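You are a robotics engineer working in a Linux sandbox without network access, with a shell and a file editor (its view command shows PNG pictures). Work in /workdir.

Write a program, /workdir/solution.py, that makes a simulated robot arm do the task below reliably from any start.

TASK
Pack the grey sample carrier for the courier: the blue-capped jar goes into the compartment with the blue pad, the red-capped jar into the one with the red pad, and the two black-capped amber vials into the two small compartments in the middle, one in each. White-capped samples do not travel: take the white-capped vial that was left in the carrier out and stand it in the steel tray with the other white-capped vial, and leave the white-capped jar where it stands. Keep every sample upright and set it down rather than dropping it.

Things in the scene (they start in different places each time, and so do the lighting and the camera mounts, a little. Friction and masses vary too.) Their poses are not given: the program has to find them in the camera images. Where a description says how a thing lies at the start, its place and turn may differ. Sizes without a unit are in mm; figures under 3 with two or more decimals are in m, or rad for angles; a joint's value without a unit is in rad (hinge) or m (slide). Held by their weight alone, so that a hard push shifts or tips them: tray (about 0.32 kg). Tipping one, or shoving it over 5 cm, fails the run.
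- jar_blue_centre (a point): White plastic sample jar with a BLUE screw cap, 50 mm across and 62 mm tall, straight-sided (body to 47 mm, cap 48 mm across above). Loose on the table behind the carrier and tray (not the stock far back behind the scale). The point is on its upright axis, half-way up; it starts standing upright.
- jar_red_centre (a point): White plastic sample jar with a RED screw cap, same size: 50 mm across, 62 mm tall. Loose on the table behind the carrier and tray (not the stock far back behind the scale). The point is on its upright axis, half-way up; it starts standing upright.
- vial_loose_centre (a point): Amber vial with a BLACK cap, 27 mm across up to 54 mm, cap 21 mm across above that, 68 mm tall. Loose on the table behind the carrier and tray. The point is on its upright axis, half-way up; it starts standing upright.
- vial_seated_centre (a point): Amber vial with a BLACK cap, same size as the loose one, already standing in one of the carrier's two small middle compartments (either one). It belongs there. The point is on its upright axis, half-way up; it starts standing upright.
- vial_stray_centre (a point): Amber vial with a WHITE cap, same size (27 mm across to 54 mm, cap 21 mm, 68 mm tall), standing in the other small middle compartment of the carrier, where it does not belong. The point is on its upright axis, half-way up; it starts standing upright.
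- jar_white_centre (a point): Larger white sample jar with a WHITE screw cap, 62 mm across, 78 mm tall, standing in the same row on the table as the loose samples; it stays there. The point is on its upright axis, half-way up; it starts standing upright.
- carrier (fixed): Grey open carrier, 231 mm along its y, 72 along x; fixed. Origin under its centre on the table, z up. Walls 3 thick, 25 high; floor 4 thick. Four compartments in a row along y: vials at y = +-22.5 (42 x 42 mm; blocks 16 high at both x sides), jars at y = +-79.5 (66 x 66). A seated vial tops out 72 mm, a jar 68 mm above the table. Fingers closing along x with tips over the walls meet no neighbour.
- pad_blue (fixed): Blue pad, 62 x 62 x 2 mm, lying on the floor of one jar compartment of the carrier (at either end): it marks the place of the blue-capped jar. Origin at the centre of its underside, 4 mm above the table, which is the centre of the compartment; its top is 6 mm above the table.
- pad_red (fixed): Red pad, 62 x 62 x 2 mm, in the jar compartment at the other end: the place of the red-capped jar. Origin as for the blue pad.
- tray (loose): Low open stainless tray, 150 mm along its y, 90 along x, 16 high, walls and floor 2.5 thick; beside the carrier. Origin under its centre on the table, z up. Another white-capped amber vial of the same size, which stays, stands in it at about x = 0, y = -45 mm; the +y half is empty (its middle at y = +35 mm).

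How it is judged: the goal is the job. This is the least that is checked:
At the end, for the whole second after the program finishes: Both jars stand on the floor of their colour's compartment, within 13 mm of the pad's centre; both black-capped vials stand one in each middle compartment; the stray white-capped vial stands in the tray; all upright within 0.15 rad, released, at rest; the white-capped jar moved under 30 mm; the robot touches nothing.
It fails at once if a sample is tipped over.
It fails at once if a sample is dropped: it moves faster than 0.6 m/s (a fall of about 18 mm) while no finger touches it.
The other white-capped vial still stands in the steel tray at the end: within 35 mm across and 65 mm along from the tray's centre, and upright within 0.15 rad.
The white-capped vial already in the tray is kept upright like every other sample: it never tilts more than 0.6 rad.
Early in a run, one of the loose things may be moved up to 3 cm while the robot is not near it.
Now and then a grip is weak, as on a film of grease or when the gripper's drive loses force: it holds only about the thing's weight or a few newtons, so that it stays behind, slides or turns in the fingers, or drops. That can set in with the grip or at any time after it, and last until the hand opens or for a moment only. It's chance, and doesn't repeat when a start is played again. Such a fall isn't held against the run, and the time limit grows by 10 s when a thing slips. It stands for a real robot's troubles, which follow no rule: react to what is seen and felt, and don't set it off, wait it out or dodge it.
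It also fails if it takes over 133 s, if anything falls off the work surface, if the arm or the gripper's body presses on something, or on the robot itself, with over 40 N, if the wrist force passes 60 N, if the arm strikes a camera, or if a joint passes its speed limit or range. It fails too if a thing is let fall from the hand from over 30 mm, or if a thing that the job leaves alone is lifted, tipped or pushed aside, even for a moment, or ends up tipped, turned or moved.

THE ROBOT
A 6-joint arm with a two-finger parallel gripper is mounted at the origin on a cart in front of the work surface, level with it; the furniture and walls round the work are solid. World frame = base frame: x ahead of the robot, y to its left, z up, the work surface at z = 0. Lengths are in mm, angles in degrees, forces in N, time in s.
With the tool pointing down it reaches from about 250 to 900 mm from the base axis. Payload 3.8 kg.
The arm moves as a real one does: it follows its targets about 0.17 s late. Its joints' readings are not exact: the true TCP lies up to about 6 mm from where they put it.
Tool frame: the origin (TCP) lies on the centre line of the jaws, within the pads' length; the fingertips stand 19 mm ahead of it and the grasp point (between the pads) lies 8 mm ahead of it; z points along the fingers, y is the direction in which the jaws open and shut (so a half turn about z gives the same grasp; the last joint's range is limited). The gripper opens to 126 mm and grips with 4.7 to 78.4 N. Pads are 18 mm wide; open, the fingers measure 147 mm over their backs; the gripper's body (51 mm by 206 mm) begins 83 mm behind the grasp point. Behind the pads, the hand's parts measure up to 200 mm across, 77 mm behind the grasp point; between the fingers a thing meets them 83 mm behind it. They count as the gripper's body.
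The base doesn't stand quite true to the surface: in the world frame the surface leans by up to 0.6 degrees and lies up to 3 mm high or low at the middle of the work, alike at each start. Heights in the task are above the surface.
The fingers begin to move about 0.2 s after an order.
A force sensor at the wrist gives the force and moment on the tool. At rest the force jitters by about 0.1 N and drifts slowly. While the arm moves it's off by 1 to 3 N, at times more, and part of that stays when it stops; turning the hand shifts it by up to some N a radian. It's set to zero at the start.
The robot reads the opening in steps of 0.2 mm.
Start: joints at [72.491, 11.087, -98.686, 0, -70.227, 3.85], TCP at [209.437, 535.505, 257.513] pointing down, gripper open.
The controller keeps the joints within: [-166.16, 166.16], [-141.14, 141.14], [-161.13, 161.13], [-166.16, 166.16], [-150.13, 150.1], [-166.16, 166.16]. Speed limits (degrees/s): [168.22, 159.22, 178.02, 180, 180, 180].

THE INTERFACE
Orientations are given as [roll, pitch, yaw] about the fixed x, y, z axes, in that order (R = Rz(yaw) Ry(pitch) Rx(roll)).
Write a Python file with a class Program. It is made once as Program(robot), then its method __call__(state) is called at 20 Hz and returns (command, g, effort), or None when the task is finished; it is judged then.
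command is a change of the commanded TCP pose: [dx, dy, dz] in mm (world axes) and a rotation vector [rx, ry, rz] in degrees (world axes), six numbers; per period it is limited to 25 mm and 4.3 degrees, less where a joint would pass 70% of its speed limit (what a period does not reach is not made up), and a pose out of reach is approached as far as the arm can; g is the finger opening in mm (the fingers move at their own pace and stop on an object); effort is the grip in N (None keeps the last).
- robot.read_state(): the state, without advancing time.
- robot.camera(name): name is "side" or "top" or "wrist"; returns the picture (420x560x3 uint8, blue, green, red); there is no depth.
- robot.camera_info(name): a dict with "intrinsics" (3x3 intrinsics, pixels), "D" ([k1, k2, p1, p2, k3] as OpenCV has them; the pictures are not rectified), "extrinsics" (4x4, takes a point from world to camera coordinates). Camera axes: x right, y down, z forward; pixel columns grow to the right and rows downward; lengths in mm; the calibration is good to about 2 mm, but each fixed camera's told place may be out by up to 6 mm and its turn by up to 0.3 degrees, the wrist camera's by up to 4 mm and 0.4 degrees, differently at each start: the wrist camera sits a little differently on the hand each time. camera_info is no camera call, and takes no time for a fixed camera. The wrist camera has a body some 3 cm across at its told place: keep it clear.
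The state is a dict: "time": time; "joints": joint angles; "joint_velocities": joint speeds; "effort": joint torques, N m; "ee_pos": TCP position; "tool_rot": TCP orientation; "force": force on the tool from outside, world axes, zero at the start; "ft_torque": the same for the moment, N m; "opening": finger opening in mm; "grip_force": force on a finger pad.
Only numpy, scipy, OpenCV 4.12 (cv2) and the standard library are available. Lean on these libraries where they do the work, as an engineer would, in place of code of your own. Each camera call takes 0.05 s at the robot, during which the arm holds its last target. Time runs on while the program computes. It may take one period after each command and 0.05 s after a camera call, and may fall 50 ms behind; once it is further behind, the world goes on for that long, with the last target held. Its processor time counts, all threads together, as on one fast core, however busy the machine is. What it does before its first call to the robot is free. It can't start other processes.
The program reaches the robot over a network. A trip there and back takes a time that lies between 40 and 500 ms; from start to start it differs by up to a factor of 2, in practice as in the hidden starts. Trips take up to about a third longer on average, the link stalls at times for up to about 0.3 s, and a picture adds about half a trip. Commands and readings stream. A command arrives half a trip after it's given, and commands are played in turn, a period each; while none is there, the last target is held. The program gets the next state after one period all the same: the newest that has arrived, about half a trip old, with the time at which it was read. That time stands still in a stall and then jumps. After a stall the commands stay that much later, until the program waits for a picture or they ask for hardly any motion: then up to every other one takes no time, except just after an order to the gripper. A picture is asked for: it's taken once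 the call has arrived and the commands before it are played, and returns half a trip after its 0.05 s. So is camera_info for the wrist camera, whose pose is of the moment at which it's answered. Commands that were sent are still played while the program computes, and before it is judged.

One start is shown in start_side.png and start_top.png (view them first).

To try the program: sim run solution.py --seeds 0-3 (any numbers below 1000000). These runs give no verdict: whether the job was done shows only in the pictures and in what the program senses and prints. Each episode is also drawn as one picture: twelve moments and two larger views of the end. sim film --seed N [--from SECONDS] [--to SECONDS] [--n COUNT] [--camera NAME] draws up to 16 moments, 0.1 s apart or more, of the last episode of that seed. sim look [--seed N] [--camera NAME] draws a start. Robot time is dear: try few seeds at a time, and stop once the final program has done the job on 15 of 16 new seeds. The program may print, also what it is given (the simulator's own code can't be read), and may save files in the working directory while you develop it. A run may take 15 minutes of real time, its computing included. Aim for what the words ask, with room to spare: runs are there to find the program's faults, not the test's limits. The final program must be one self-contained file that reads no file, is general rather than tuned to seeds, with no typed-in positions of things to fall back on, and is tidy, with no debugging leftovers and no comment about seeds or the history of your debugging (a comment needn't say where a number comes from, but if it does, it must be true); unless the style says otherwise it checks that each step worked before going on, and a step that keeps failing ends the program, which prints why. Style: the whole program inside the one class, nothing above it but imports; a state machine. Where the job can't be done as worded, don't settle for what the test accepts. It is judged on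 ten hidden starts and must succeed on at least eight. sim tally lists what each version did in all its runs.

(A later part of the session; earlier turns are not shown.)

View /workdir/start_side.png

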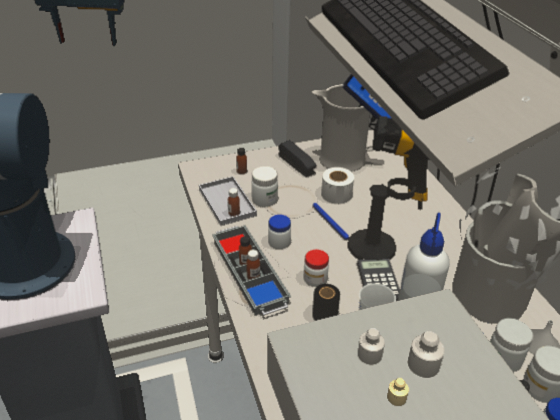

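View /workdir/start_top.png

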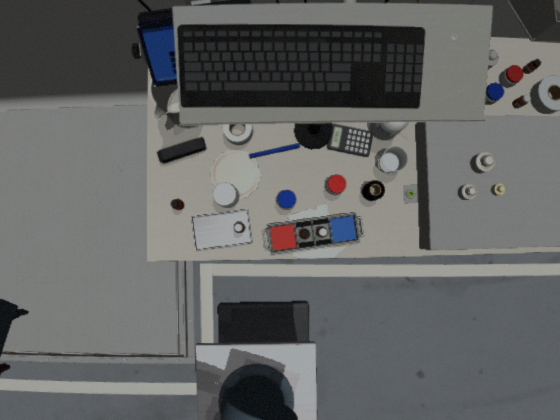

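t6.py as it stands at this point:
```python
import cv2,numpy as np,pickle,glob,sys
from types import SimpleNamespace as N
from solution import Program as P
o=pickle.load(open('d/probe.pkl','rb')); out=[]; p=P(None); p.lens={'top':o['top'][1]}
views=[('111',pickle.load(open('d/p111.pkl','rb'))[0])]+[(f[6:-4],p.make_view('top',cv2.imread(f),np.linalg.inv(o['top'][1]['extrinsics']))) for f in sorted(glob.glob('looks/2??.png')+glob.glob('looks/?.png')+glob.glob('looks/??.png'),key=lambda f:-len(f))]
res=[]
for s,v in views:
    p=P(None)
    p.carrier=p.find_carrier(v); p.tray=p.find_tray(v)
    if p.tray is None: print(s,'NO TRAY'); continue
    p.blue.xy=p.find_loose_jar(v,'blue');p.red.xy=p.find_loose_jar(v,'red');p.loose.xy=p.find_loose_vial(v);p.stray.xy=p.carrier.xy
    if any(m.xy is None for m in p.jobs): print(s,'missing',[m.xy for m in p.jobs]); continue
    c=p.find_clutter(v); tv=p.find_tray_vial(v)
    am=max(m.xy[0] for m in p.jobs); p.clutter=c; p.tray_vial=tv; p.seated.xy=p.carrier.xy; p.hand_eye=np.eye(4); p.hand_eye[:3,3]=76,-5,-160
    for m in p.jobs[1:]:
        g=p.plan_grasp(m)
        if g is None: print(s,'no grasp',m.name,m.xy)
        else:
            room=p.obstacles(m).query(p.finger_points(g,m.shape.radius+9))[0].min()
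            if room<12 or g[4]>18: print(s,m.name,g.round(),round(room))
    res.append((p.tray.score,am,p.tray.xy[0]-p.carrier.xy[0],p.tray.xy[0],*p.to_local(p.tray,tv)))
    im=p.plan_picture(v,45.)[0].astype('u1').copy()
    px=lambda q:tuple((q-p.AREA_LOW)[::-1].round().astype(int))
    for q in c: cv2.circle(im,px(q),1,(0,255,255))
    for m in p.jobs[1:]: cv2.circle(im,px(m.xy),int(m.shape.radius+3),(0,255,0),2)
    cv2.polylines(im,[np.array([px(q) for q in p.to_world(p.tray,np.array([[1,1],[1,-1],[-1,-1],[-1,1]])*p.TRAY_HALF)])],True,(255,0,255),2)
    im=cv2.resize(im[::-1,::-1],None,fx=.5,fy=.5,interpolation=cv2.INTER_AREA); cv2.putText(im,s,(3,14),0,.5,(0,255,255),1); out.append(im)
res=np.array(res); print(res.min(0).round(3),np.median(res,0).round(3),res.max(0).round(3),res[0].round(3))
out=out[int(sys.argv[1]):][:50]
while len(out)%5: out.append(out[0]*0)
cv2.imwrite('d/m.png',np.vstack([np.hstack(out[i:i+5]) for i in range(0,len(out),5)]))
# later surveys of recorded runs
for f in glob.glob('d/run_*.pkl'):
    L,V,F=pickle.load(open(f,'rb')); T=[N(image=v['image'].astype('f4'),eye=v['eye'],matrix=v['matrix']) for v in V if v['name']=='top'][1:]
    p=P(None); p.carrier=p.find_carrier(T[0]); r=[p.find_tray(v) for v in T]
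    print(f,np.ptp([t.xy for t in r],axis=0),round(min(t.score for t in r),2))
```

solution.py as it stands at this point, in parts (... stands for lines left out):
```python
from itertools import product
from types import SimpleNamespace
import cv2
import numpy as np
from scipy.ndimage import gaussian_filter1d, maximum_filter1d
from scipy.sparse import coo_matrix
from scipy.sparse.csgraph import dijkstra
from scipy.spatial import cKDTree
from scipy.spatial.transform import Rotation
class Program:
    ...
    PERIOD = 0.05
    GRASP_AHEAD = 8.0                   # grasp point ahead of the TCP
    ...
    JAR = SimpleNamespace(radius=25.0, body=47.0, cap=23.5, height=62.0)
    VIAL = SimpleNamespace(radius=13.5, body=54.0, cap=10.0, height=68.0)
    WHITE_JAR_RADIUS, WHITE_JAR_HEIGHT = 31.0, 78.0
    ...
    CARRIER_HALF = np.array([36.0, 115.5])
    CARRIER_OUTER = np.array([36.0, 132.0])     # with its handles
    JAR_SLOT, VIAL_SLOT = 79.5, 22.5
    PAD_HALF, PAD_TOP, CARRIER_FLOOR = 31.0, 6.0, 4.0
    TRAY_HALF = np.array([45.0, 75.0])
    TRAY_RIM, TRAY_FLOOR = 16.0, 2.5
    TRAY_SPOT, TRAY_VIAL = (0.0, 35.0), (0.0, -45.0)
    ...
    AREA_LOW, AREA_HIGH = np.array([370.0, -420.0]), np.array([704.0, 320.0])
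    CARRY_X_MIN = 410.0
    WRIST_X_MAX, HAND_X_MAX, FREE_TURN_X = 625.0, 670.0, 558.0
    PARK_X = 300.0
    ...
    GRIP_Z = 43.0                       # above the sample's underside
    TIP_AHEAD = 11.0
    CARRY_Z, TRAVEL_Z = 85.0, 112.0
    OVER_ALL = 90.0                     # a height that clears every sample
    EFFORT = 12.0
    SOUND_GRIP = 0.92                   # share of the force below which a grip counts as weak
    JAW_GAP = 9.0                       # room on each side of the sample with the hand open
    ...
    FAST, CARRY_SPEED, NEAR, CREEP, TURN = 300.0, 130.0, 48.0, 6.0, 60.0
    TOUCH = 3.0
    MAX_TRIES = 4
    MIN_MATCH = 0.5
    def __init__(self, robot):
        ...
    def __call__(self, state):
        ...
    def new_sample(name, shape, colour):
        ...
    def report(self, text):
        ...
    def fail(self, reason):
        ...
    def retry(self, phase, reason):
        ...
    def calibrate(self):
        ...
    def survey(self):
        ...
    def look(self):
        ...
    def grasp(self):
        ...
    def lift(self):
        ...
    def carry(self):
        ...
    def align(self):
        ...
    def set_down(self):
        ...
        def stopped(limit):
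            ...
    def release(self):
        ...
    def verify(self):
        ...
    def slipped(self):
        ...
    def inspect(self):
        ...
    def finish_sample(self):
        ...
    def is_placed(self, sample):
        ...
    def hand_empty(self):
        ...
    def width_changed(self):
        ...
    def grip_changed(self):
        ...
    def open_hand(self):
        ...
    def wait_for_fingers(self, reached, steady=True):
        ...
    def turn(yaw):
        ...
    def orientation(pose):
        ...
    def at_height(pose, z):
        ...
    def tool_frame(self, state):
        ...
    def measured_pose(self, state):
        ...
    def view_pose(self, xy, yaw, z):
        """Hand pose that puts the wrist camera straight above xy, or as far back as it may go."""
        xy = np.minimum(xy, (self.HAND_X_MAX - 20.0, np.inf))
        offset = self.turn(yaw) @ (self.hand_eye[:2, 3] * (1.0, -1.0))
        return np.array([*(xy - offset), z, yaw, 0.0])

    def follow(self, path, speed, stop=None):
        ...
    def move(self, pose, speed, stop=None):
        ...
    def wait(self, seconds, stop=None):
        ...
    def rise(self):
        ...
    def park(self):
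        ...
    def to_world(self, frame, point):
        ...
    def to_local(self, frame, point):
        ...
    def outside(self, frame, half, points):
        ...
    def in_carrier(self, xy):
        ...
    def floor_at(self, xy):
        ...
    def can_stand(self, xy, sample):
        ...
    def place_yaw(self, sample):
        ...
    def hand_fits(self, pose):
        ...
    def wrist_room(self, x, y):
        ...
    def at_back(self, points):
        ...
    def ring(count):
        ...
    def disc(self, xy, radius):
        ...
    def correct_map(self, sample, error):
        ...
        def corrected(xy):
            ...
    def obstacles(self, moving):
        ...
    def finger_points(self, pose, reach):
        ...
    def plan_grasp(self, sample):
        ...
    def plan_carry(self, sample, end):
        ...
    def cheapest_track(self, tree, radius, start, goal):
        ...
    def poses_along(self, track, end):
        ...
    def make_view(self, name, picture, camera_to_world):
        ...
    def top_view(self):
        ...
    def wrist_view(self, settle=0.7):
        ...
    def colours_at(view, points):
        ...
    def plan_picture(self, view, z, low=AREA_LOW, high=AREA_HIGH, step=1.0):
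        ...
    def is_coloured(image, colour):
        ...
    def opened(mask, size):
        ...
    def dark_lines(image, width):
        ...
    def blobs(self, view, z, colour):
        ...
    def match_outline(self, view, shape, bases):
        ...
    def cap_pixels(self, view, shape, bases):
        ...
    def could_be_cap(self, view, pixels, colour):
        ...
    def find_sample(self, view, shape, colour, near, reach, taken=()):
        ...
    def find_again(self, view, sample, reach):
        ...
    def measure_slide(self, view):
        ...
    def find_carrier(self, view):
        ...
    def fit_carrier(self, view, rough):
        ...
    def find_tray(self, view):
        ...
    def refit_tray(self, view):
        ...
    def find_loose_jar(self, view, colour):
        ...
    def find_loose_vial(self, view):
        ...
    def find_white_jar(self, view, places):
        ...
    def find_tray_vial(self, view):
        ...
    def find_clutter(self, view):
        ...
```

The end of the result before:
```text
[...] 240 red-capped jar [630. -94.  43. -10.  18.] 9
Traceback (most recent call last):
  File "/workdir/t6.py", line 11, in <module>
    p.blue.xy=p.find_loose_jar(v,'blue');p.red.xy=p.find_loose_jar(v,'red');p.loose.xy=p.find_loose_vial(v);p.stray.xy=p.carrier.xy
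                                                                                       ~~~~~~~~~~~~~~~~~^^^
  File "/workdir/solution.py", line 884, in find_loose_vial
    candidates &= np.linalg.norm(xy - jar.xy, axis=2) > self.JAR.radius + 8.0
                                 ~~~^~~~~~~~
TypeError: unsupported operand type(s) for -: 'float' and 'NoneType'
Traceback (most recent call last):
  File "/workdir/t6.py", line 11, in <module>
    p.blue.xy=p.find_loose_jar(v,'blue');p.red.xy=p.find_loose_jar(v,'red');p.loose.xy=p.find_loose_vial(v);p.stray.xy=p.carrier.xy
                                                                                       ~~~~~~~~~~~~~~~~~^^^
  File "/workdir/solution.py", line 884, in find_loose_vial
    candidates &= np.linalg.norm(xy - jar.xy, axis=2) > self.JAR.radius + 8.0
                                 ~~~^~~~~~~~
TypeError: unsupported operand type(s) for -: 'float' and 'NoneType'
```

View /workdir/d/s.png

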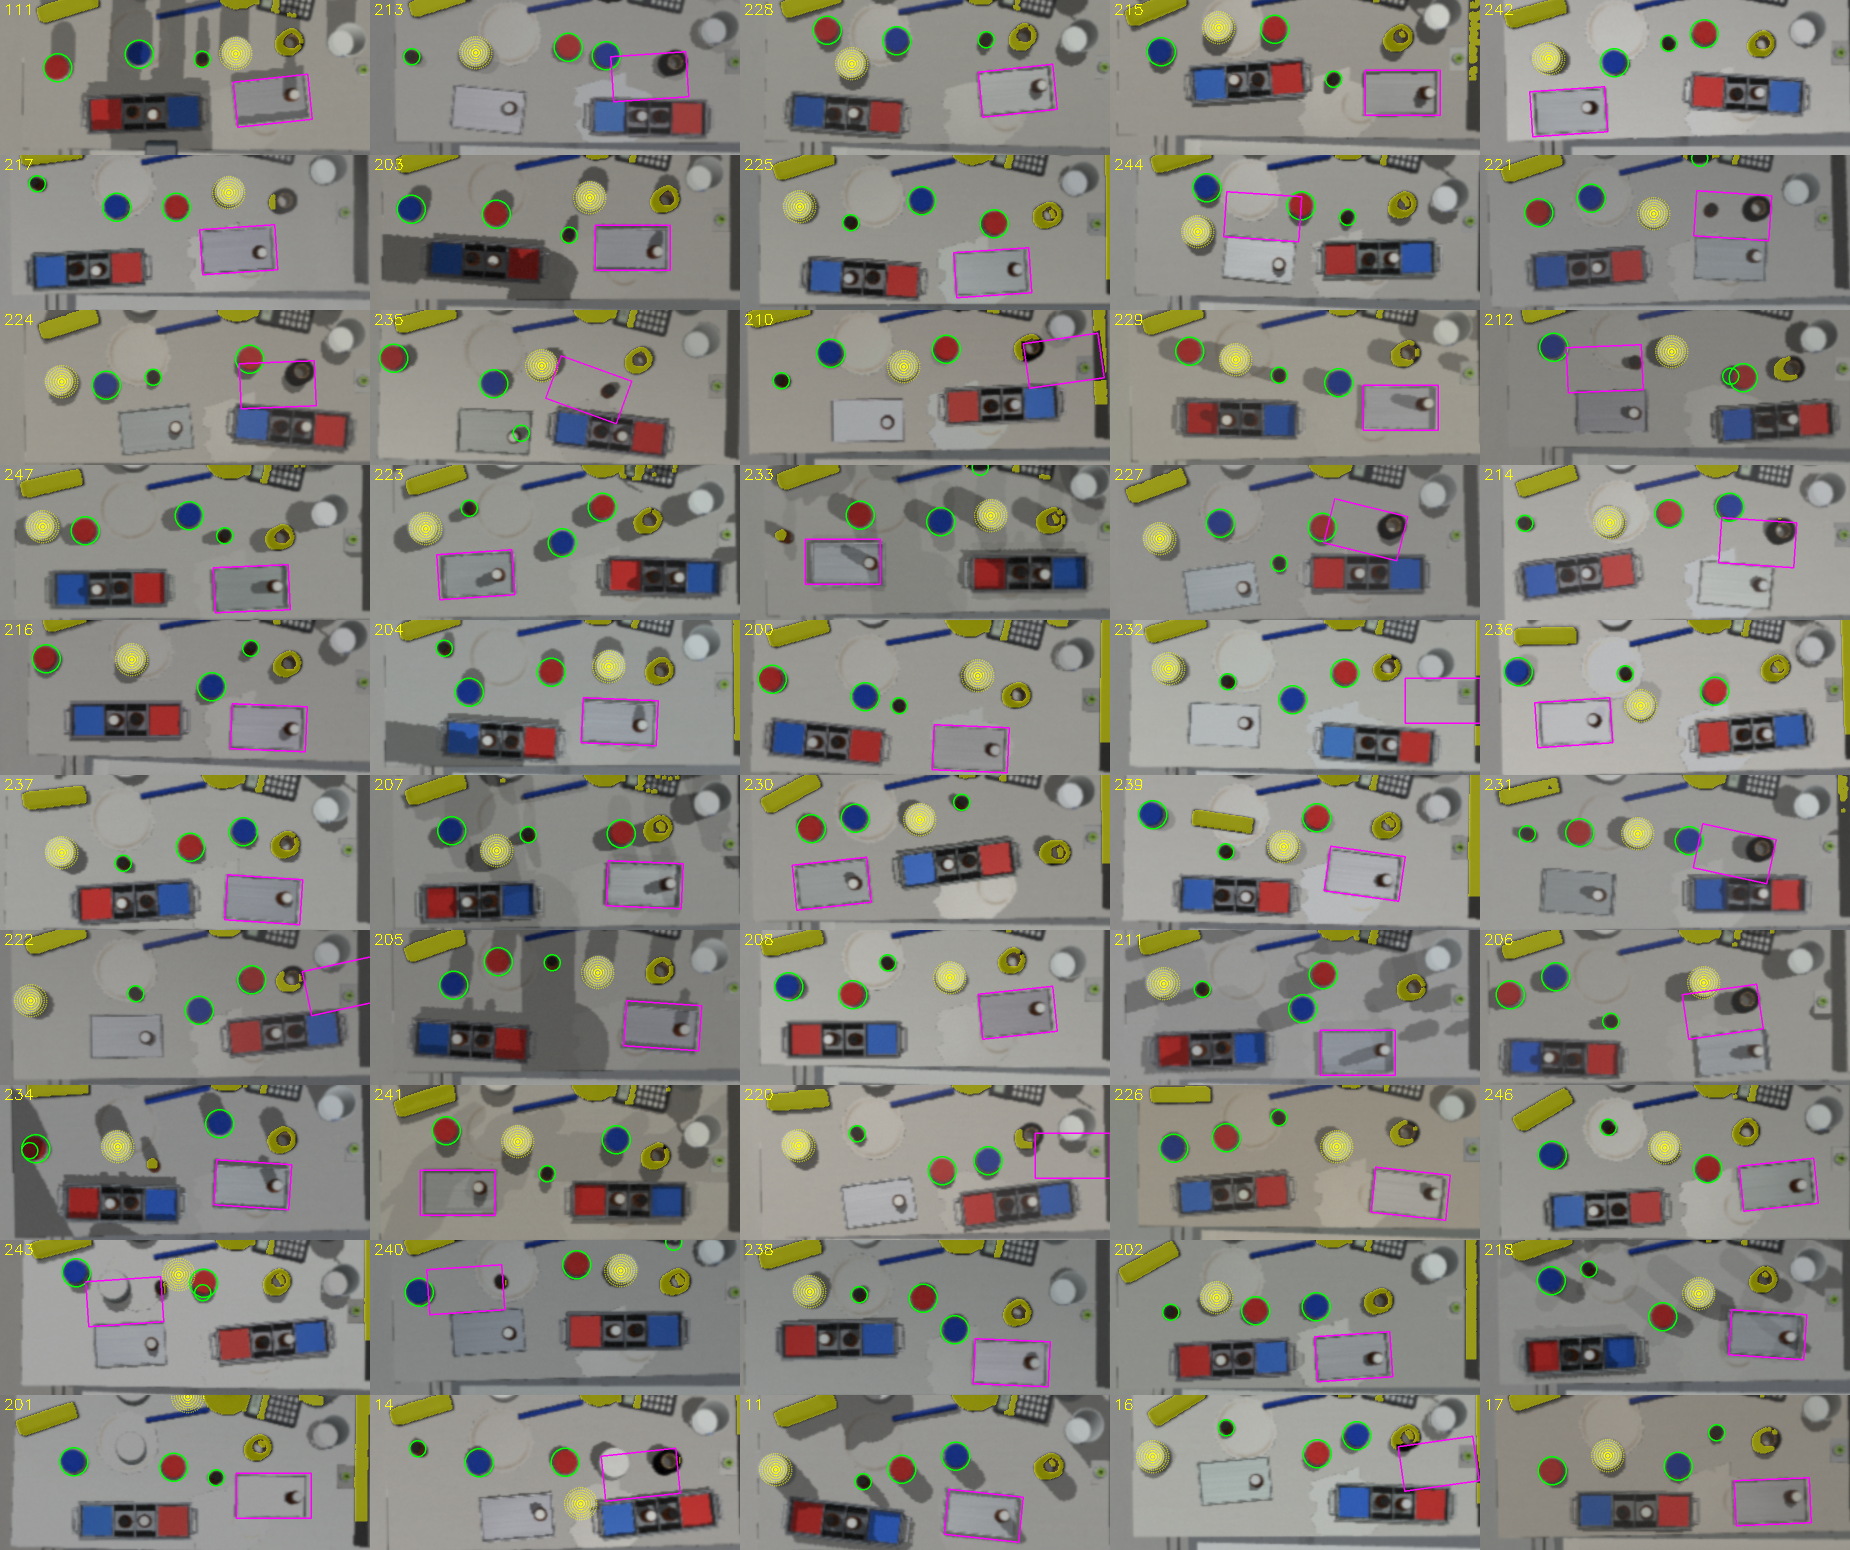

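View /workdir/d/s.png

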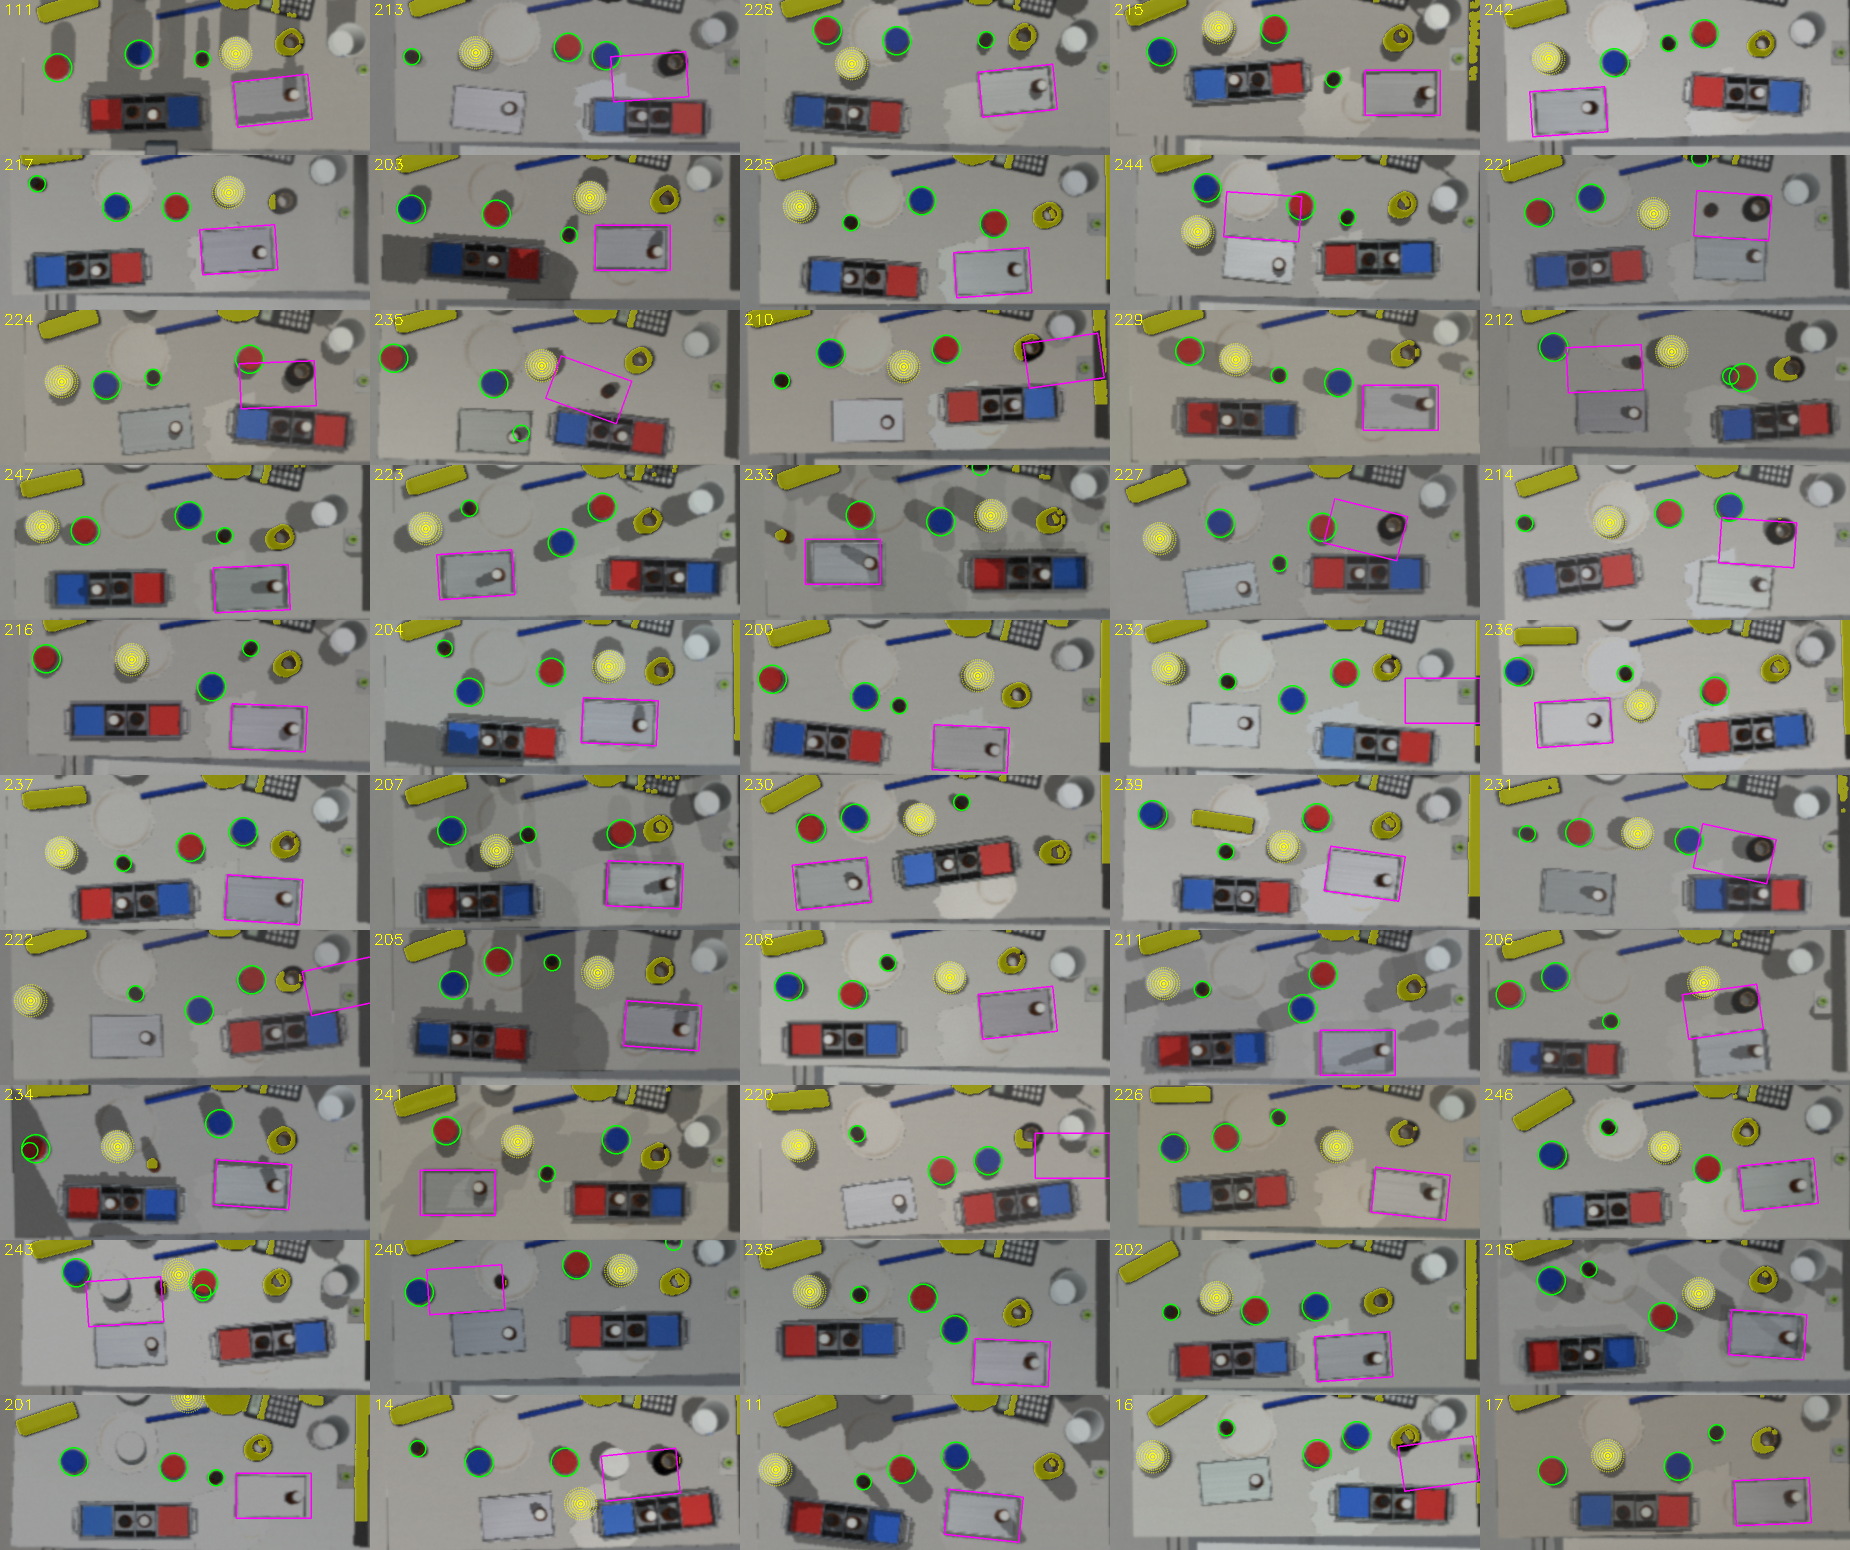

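```bash
cd /workdir; python3 - <<'E'
s=open('solution.py').read()
def R(a,b):
    global s
    assert s.count(a)==1,a
    s=s.replace(a,b)
R("        return np.array([*(xy - offset), z, yaw, 0.0])\n","        x, y = xy - offset\n        return np.array([x + 1.3 * min(self.wrist_room(x, y) - 1.0, 0.0), y, z, yaw, 0.0])\n")
open('solution.py','w').write(s)
t=open('t6.py').read()
t=t.replace("p.red.xy=p.find_loose_jar(v,'red');","""p.red.xy=p.find_loose_jar(v,'red')
    if p.blue.xy is None or p.red.xy is None:
        print(s,'no jar',p.blue.xy,p.red.xy,[(len(b),b.mean(0).round(),np.linalg.norm(b-b.mean(0),axis=1).max().round()) for c in('blue','red') for b in p.blobs(v,59,c)]); continue
    """)
open('t6.py','w').write(t)
E
rm d/m.png d/s.png; python3 t6.py 50 >/dev/null; cp d/m.png d/s.png; python3 t6.py 0
```

```text
228 loose vial [ 600. -173.   43.  -44.   21.] 18
263 loose vial [647. 244.  43.   0.  24.] 16
219 red-capped jar [646. 235.  43.  17.  24.] 45
240 red-capped jar [630. -94.  43. -10.  18.] 9
274 no jar None [611.67028494  67.25983718] [(3368, array([445., -66.]), np.float64(37.0)), (3227, array([436.,  83.]), np.float64(36.0)), (1474, array([612.,  67.]), np.float64(22.0))]
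[ 1.02000e-01  5.31113e+02 -4.85450e+01  4.14000e+02 -2.07800e+01
 -6.50000e+01] [ 3.22000e-01  5.89779e+02  5.52000e+00  4.62000e+02 -3.67000e-01
 -3.89690e+01] [ 4.22000e-01  6.46524e+02  7.05290e+01  5.14000e+02  1.96520e+01
 -2.41180e+01] [ 1.34000e-01  5.71602e+02  2.47760e+01  4.78000e+02  7.95300e+00
 -2.67310e+01]
d/run_6837.pkl [2. 0.] 0.26
d/run_4c76.pkl [0. 0.] 0.29
d/run_020d.pkl [0. 0.] 0.23
d/run_5ef6.pkl [0. 0.] 0.27
d/run_890f.pkl [2. 0.] 0.28
d/run_9cca.pkl [0. 0.] 0.21
d/run_d3ea.pkl [0. 2.] 0.2
d/run_2b4c.pkl [0. 0.] 0.35
d/run_d262.pkl [0. 0.] 0.27
d/run_80d6.pkl [0. 0.] 0.28
d/run_73e6.pkl [0. 0.] 0.28
d/run_594e.pkl [0. 0.] 0.29
d/run_c6d7.pkl [0. 0.] 0.28
```

View /workdir/d/m.png

View /workdir/d/s.png

```bash
cd /workdir; python3 -c "
import cv2,numpy as np
I=cv2.imread('looks/274.png')[110:280,130:440]
cv2.imwrite('d/a.png',cv2.resize(I,None,fx=3,fy=3,interpolation=cv2.INTER_CUBIC))
F=I.astype(int); m=(F[...,0]-F[...,2]>15); n,l,st,c=cv2.connectedComponentsWithStats(m.astype('u1'))
for k in range(1,n):
  if st[k,4]>80: print(st[k],np.median(I[l==k],0))"
```

View /workdir/d/a.png

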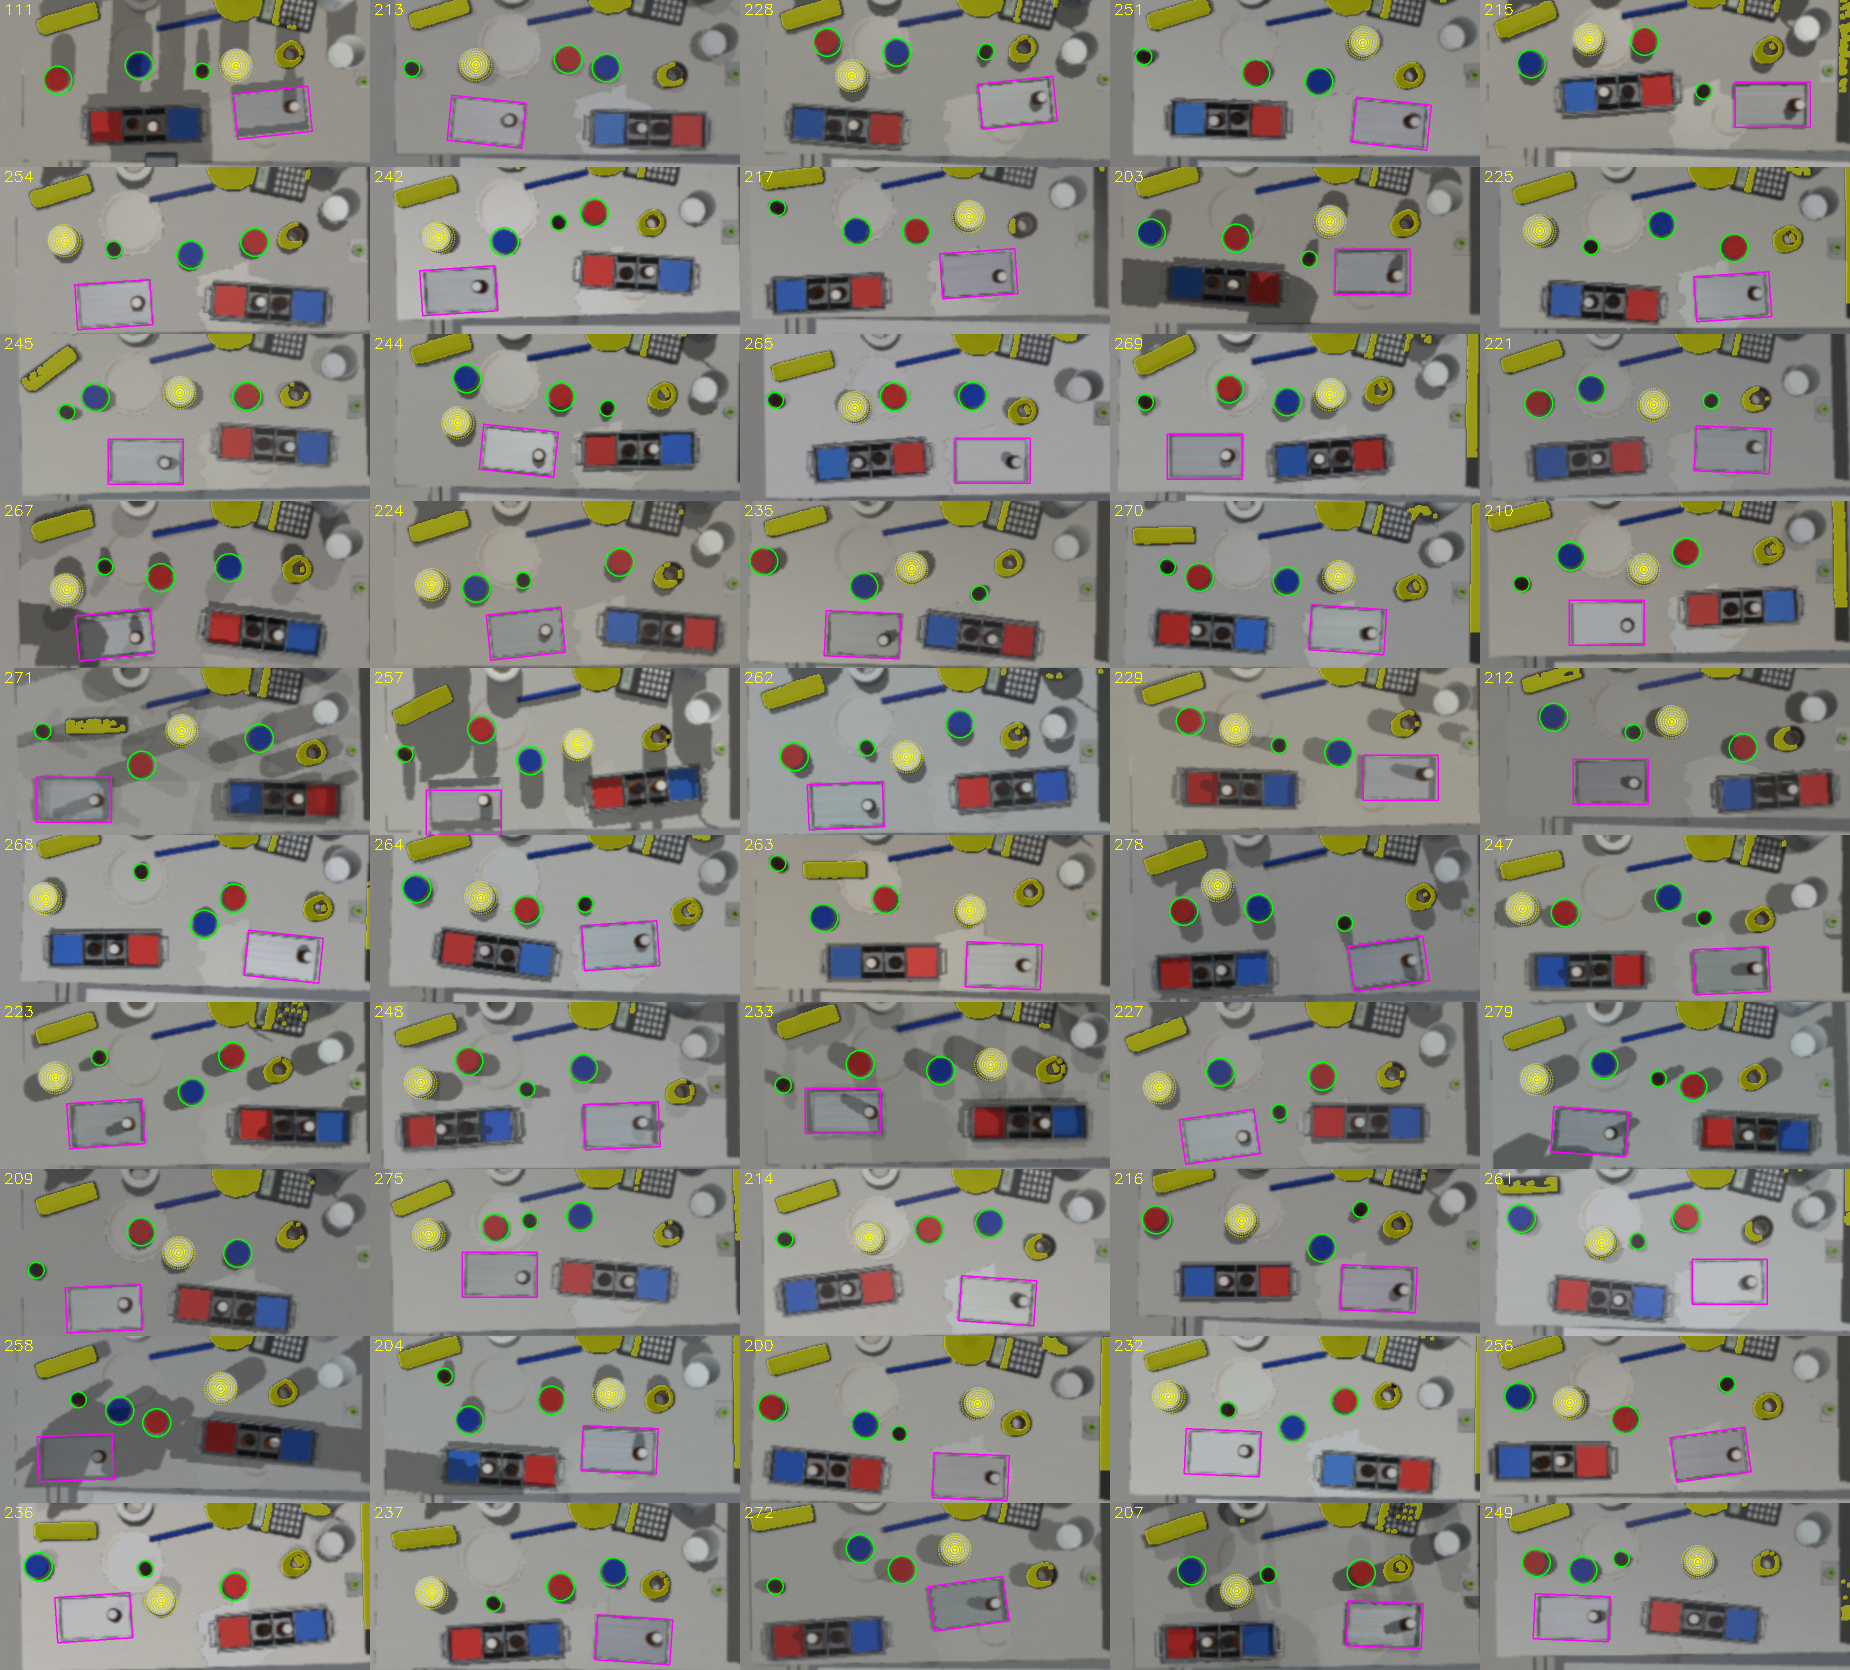

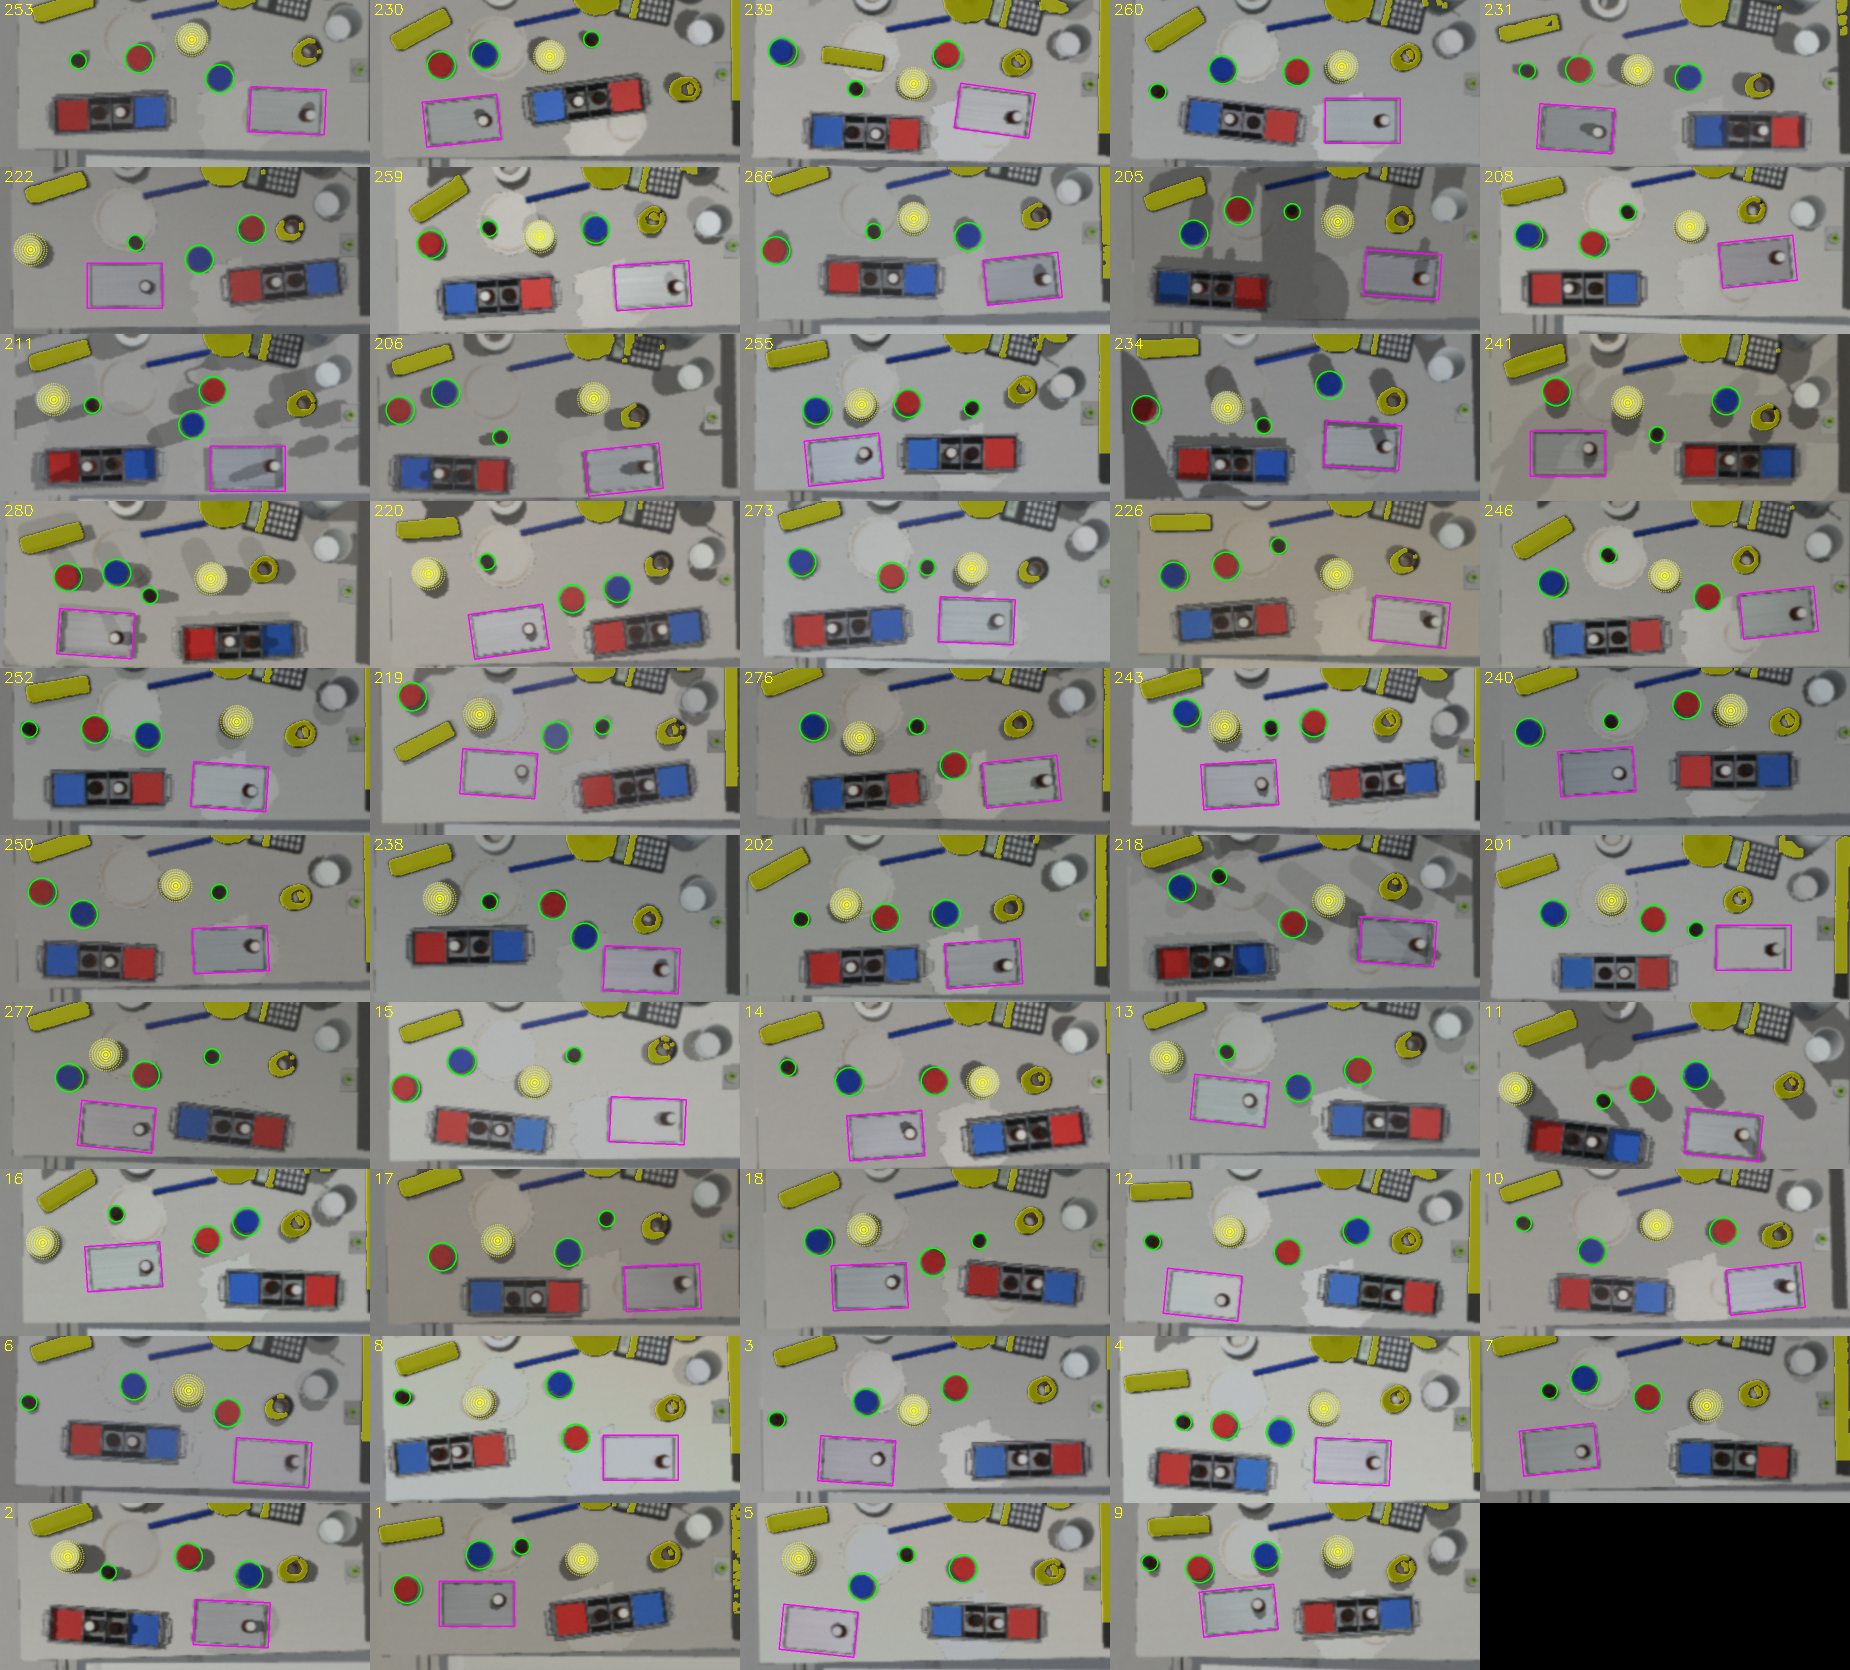

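```text
[134  34  51  13 237] [115.  65.  52.]
[ 61  52  18  18 251] [133.  97.  92.]
[149 110  25  26 580] [175. 104.  68.]
```

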